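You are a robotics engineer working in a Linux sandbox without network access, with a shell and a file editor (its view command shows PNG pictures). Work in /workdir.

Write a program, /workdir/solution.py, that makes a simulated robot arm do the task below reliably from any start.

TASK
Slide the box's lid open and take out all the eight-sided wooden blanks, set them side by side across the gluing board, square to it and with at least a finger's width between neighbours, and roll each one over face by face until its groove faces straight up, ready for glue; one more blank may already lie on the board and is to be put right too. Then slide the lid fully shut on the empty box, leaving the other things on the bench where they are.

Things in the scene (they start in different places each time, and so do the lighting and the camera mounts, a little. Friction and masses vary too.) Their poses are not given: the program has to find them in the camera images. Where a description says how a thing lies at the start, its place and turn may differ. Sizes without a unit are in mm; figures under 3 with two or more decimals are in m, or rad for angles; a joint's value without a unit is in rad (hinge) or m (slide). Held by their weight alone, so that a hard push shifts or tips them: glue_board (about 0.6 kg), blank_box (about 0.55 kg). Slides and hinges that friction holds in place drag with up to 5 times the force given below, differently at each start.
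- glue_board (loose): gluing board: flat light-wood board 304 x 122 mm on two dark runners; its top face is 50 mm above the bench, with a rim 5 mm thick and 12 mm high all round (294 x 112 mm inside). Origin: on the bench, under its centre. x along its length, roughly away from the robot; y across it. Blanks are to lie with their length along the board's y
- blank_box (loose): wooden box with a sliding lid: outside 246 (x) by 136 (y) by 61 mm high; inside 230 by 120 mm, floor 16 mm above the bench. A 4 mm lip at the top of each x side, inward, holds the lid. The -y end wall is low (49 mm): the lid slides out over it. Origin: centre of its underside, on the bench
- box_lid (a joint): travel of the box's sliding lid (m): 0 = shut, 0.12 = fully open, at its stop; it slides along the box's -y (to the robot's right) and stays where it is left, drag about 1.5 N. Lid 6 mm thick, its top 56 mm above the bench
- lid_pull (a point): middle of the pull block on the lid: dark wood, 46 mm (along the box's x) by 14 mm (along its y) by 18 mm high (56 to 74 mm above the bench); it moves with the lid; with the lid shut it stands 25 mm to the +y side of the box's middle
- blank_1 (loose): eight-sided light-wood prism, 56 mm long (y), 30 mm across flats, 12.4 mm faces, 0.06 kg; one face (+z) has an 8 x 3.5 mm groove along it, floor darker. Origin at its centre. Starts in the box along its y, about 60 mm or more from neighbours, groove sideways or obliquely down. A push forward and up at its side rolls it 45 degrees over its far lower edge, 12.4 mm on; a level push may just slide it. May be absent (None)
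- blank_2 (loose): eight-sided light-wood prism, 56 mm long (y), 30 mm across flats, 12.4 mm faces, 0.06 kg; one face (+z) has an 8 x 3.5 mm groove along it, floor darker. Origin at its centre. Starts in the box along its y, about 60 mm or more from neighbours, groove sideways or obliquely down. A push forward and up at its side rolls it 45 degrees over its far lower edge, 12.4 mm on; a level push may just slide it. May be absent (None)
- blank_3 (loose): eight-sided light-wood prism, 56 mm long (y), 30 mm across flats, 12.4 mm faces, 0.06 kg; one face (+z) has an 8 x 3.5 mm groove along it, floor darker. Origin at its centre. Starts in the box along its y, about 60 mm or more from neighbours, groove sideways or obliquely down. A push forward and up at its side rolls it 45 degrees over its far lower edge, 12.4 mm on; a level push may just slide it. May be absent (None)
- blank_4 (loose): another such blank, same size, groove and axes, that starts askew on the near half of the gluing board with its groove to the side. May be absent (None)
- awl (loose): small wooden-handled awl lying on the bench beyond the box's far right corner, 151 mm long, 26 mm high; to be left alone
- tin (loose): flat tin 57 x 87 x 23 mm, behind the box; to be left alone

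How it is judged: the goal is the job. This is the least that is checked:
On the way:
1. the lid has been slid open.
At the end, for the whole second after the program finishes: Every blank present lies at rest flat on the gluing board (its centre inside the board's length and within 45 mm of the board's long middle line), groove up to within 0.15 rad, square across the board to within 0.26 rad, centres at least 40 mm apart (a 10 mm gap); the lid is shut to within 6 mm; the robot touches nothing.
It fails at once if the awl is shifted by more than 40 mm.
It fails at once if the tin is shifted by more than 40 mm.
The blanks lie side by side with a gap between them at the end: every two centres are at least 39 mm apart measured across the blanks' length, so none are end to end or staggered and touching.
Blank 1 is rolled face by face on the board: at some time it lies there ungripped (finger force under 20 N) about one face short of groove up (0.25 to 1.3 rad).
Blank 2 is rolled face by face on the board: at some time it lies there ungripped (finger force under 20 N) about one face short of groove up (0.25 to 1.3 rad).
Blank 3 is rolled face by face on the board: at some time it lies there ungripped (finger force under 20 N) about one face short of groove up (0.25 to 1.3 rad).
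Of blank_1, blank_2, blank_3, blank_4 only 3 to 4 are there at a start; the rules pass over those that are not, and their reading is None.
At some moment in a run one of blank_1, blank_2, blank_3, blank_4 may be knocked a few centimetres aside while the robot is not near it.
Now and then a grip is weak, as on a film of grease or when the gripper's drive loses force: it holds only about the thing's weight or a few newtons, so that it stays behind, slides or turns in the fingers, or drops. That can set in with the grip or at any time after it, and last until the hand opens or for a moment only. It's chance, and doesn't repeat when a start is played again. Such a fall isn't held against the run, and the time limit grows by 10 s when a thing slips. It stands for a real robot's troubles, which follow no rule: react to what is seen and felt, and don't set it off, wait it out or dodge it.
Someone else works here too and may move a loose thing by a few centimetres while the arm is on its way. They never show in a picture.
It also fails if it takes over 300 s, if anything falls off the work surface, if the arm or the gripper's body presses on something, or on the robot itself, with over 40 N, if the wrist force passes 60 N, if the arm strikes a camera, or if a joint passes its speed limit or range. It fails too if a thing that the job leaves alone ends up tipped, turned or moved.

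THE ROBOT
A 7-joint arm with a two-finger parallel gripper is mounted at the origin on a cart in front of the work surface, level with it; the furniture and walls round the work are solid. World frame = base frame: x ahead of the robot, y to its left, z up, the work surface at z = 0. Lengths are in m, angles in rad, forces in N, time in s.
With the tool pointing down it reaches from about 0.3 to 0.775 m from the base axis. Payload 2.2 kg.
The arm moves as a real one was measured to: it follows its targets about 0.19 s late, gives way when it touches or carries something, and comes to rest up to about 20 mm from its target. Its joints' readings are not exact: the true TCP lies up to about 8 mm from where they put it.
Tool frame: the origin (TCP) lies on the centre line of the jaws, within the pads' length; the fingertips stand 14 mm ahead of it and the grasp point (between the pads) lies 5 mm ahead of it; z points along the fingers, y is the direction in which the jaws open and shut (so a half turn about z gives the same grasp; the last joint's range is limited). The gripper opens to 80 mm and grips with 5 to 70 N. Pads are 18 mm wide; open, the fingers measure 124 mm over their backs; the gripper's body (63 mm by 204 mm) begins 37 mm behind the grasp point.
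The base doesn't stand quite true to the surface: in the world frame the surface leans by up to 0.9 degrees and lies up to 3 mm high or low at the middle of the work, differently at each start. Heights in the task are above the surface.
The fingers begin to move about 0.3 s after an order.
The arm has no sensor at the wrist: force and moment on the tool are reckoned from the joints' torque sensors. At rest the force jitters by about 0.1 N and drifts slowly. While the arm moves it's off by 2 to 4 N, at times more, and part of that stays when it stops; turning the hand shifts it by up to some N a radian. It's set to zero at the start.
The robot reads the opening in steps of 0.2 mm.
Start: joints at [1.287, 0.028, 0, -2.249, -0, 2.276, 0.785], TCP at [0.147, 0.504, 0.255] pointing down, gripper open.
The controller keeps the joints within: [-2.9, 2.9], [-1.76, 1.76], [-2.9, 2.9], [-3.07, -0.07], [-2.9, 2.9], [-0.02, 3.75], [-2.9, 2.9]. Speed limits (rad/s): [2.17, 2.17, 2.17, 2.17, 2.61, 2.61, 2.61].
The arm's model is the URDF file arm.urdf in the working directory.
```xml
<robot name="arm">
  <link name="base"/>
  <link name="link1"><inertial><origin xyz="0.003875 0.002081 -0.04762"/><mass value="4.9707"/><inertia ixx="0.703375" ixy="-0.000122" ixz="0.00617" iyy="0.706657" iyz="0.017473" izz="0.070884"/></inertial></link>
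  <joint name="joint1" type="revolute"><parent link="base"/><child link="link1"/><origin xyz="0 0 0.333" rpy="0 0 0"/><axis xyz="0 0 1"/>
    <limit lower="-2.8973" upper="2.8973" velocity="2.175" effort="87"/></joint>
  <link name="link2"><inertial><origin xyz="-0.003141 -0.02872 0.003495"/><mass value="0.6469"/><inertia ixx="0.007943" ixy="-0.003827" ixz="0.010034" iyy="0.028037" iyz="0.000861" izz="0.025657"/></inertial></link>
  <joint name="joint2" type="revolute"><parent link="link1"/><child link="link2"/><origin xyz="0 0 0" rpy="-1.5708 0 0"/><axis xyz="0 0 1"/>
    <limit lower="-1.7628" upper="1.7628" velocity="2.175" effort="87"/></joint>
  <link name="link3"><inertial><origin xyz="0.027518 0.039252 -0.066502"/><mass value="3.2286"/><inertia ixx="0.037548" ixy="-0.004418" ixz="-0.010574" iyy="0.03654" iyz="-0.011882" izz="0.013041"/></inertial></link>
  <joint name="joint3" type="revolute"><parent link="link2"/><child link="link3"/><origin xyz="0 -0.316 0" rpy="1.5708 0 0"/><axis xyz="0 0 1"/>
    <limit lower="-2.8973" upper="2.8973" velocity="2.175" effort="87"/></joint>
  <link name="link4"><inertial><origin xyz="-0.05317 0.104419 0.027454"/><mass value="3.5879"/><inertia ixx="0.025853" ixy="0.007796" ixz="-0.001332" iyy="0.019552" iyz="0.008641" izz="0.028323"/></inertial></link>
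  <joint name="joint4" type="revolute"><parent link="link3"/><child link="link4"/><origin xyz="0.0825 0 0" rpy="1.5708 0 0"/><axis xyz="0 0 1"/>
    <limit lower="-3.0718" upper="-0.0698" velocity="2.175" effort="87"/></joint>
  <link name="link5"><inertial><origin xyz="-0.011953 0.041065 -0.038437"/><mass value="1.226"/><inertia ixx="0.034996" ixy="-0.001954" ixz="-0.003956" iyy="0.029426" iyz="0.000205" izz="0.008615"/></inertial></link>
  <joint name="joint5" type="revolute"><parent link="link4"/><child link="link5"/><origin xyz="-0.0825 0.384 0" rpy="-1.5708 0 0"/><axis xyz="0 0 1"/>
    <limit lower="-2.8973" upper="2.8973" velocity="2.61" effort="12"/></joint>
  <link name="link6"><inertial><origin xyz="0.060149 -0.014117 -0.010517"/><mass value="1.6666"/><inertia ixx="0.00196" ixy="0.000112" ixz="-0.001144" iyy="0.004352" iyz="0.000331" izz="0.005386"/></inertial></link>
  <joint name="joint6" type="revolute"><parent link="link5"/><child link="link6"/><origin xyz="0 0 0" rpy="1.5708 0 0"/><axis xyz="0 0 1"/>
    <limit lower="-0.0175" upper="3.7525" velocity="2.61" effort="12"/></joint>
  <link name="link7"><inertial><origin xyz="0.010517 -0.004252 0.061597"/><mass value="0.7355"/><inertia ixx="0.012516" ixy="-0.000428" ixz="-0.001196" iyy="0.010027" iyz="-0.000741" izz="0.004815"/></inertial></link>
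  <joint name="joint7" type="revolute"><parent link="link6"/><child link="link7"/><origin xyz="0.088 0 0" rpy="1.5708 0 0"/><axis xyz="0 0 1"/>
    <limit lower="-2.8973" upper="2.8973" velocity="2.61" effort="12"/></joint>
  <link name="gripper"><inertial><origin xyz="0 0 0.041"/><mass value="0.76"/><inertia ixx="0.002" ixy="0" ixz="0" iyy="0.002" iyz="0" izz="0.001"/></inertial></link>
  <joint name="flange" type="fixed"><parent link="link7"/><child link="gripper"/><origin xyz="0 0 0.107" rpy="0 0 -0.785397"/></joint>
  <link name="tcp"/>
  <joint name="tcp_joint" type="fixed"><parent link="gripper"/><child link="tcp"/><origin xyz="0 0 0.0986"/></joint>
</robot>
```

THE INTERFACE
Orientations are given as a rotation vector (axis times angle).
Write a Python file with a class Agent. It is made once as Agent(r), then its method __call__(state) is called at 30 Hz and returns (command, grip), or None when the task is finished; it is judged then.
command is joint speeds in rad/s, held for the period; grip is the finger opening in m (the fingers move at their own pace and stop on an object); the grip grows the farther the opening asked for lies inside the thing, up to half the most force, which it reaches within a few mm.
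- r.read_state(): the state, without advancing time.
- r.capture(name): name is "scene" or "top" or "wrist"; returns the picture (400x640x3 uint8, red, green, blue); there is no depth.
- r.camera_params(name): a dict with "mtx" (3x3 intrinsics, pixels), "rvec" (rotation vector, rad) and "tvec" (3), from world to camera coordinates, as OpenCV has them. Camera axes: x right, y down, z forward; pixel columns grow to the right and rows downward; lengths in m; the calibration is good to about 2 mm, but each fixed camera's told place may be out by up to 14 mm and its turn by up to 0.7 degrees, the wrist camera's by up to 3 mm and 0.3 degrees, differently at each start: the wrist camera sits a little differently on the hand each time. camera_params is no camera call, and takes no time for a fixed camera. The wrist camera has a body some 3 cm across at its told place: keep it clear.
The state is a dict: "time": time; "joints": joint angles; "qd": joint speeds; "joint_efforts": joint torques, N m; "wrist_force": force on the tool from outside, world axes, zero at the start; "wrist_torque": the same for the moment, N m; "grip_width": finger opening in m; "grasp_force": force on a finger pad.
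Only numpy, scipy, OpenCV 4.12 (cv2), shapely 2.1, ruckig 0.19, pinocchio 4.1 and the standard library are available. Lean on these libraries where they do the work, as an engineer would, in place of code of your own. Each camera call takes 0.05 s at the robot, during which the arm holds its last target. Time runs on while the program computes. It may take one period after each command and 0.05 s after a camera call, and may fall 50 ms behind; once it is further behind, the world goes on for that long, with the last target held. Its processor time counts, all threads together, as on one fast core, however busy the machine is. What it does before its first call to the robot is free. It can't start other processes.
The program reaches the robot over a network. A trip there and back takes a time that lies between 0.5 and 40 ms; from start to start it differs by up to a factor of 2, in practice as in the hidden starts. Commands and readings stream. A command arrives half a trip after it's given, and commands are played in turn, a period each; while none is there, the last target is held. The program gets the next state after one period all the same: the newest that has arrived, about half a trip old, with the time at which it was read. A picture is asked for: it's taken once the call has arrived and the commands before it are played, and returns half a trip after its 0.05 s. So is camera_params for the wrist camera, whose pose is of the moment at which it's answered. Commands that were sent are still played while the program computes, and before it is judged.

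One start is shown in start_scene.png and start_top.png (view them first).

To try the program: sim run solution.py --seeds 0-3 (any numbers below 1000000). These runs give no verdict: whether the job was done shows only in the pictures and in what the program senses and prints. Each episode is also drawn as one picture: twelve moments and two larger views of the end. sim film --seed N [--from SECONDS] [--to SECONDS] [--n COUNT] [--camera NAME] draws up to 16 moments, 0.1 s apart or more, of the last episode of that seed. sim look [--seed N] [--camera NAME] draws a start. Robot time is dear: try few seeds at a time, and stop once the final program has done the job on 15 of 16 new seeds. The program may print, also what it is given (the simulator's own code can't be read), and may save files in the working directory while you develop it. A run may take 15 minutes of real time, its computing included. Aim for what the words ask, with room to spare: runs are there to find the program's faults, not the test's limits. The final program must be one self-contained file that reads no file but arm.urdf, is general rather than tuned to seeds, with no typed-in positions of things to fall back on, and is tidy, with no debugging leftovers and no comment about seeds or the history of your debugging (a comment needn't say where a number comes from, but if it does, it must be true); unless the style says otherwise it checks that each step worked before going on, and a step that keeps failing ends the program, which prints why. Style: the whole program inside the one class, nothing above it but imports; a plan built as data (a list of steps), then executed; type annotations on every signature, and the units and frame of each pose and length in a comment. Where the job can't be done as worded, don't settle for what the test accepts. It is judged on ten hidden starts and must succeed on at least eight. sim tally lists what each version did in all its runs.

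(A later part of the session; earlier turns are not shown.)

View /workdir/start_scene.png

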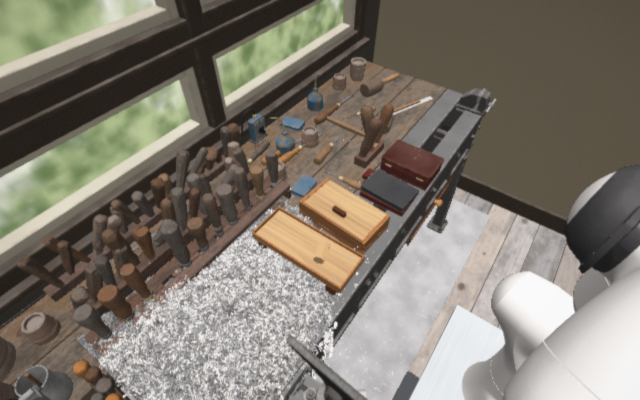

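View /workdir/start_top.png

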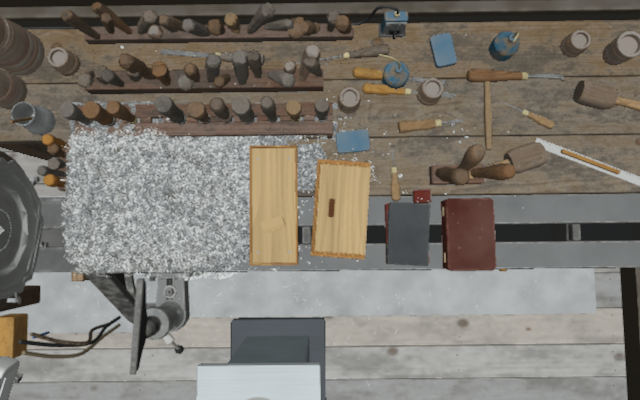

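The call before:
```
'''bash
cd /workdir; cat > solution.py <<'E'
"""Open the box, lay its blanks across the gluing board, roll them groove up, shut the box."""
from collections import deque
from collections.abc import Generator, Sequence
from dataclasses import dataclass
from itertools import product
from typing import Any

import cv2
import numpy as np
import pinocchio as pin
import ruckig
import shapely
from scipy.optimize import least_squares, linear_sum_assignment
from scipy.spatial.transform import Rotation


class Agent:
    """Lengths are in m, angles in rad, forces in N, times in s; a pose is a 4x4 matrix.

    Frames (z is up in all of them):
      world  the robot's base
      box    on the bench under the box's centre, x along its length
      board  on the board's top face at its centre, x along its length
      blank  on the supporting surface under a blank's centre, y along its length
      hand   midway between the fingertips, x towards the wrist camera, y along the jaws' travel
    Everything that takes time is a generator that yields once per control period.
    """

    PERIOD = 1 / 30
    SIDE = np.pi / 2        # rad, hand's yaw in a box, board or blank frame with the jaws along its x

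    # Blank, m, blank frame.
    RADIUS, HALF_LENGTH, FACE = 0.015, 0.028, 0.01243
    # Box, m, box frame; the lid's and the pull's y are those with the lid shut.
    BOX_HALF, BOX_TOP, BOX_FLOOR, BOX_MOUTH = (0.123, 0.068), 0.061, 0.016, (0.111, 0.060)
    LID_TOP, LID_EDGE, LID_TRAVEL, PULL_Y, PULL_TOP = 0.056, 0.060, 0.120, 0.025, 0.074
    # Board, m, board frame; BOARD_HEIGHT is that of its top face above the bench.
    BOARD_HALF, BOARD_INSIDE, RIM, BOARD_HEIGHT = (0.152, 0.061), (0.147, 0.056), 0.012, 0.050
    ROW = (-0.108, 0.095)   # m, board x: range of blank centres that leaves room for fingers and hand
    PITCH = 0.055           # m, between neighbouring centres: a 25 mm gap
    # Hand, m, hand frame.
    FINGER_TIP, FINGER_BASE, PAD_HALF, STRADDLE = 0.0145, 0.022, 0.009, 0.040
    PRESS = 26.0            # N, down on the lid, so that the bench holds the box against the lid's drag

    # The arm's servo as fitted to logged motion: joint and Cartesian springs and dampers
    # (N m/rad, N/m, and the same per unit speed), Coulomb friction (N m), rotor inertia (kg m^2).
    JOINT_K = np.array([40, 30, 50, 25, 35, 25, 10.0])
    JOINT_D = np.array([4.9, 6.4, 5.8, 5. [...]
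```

View /workdir/dev/m.png

```text
[ 0.5723 -0.2062  0.      0.     -0.      0.1841] [ 0.5538 -0.0061  0.05    0.     -0.      0.0187]
   fit [ 0.5585 -0.001   0.0512 -0.0149 -0.0191  0.0184] 1.00
   fit [ 0.5073 -0.0083  0.0504 -0.0211 -0.0119  0.4131] 1.00
   fit [ 0.4437 -0.0431  0.0428 -0.0191  0.0148  1.5887] 0.54
   fit [ 0.514  -0.0239  0.0505 -0.021  -0.012   0.4103] 0.68
   fit [ 0.4714 -0.0425  0.0437  0.0192 -0.0148 -1.5576] 0.49
   fit [ 0.5057 -0.0047  0.0502 -0.021  -0.012   0.4111] 0.70
   fit [ 0.4594 -0.0434  0.0418  0.0191 -0.0148 -1.5548] 0.46
   fit [ 0.6732 -0.038   0.0494 -0.0193  0.0146  1.5766] 0.51
   fit [ 0.4323  0.0292  0.0486 -0.0149 -0.0191  0.0186] 0.35
   fit [ 0.6607  0.0417  0.053  -0.0192  0.0148  1.5851] 0.51
   fit [ 0.685   0.0294  0.0532 -0.015  -0.019   0.025 ] 0.30
   fit [ 0.4323 -0.0254  0.049  -0.0154 -0.0187  0.0477] 0.38
   fit [ 0.6858 -0.0203  0.0537 -0.0148 -0.0192  0.014 ] 0.30
0.36545395851135254 0.4926717281341553 [None]
   fit [ 0.5581  0.0023  0.0521 -0.0208 -0.0245  0.0237] 0.95
   fit [ 0.5071 -0.0059  0.0506 -0.0286 -0.0147  0.4129] 0.97
   fit [ 0.643  -0.0397  0.0551  0.0237 -0.0217 -1.5127] 0.00
   fit [ 0.694  -0.0374  0.0563  0.0237 -0.0217 -1.5127] 0.00
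   fit [ 0.653  -0.0374  0.0553  0.0237 -0.0217 -1.5127] 0.00
   fit [ 0.683  -0.0377  0.056   0.0237 -0.0217 -1.5127] 0.00
   fit [ 0.664  -0.0372  0.0556  0.0237 -0.0217 -1.5127] 0.00
   fit [ 0.6346 -0.0392  0.055  -0.0251  0.02    1.5615] 0.29
   fit [ 0.6195 -0.0395  0.0544  0.0245 -0.0208 -1.5489] 0.23
   fit [ 0.5118 -0.0166  0.0515 -0.0285 -0.0148  0.4097] 0.71
   fit [ 0.5032  0.0031  0.0505 -0.0286 -0.0147  0.4134] 0.65
   fit [ 0.5852 -0.0403  0.0536 -0.0245  0.0208  1.5929] 0.32
   fit [ 0.442  -0.0378  0.0501 -0.0245  0.0208  1.5938] 0.24
0.3634004592895508 0.3835113048553467 [-2]
   fit [ 0.5581  0.0006  0.0514 -0.0035 -0.0225  0.021 ] 1.00
   fit [ 0.5068 -0.0066  0.0503 -0.0118 -0.0194  0.4134] 0.97
   fit [ 0.4324 -0.0261  0.0514 -0.0046 -0.0223  0.0686] 0.31
   fit [ 0.4303  0.0214  0.0484 -0.0035 -0.0225  0.0198] 0.21
   fit [ 0.6832  0.0422  0.0541 -0.0227 -0.0005  1.4173] 0.00
   fit [ 0.4309 -0.0144  0.0485 -0.0037 -0.0224  0.0295] 0.14
   fit [ 0.6622  0.0458  0.0536 -0.0227 -0.0005  1.4173] 0.00
   fit [ 0.4305  0.0083  0.0484 -0.0028 -0.0226 -0.0108] 0.07
   fit [ 0.4252  0.0311  0.0485 -0.0025 -0.0226 -0.0241] 0.36
   fit [ 0.5132 -0.0212  0.0505 -0.0118 -0.0194  0.4134] 0.64
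   fit [ 0.6732  0.044   0.0539 -0.0227 -0.0005  1.4173] 0.00
   fit [ 0.6411  0.0463  0.0531 -0.0227 -0.0005  1.4173] 0.00
   fit [ 0.4488 -0.0459  0.0449  0.0224 -0.0038 -1.5347] 0.48
0.4329390525817871 0.2569577693939209 [None]
   fit [ 0.5732 -0.1966 -0.0001 -0.015   0.0003  0.1859] 1.00
   fit [ 0.5744 -0.212   0.0001 -0.015   0.0003  0.1859] 0.90
lid 0.015415517991638594
   fit [ 0.5881 -0.2615  0.0016 -0.0093 -0.0064  0.1152] 1.00
   fit [ 0.5939 -0.3125  0.002  -0.0093 -0.0064  0.1152] 0.52
lid 0.051398657580353536
   fit [ 0.5716 -0.2033  0.1337  0.0007  0.0007  0.1828] 0.36
[-0.0024  0.0029  0.0005]
```

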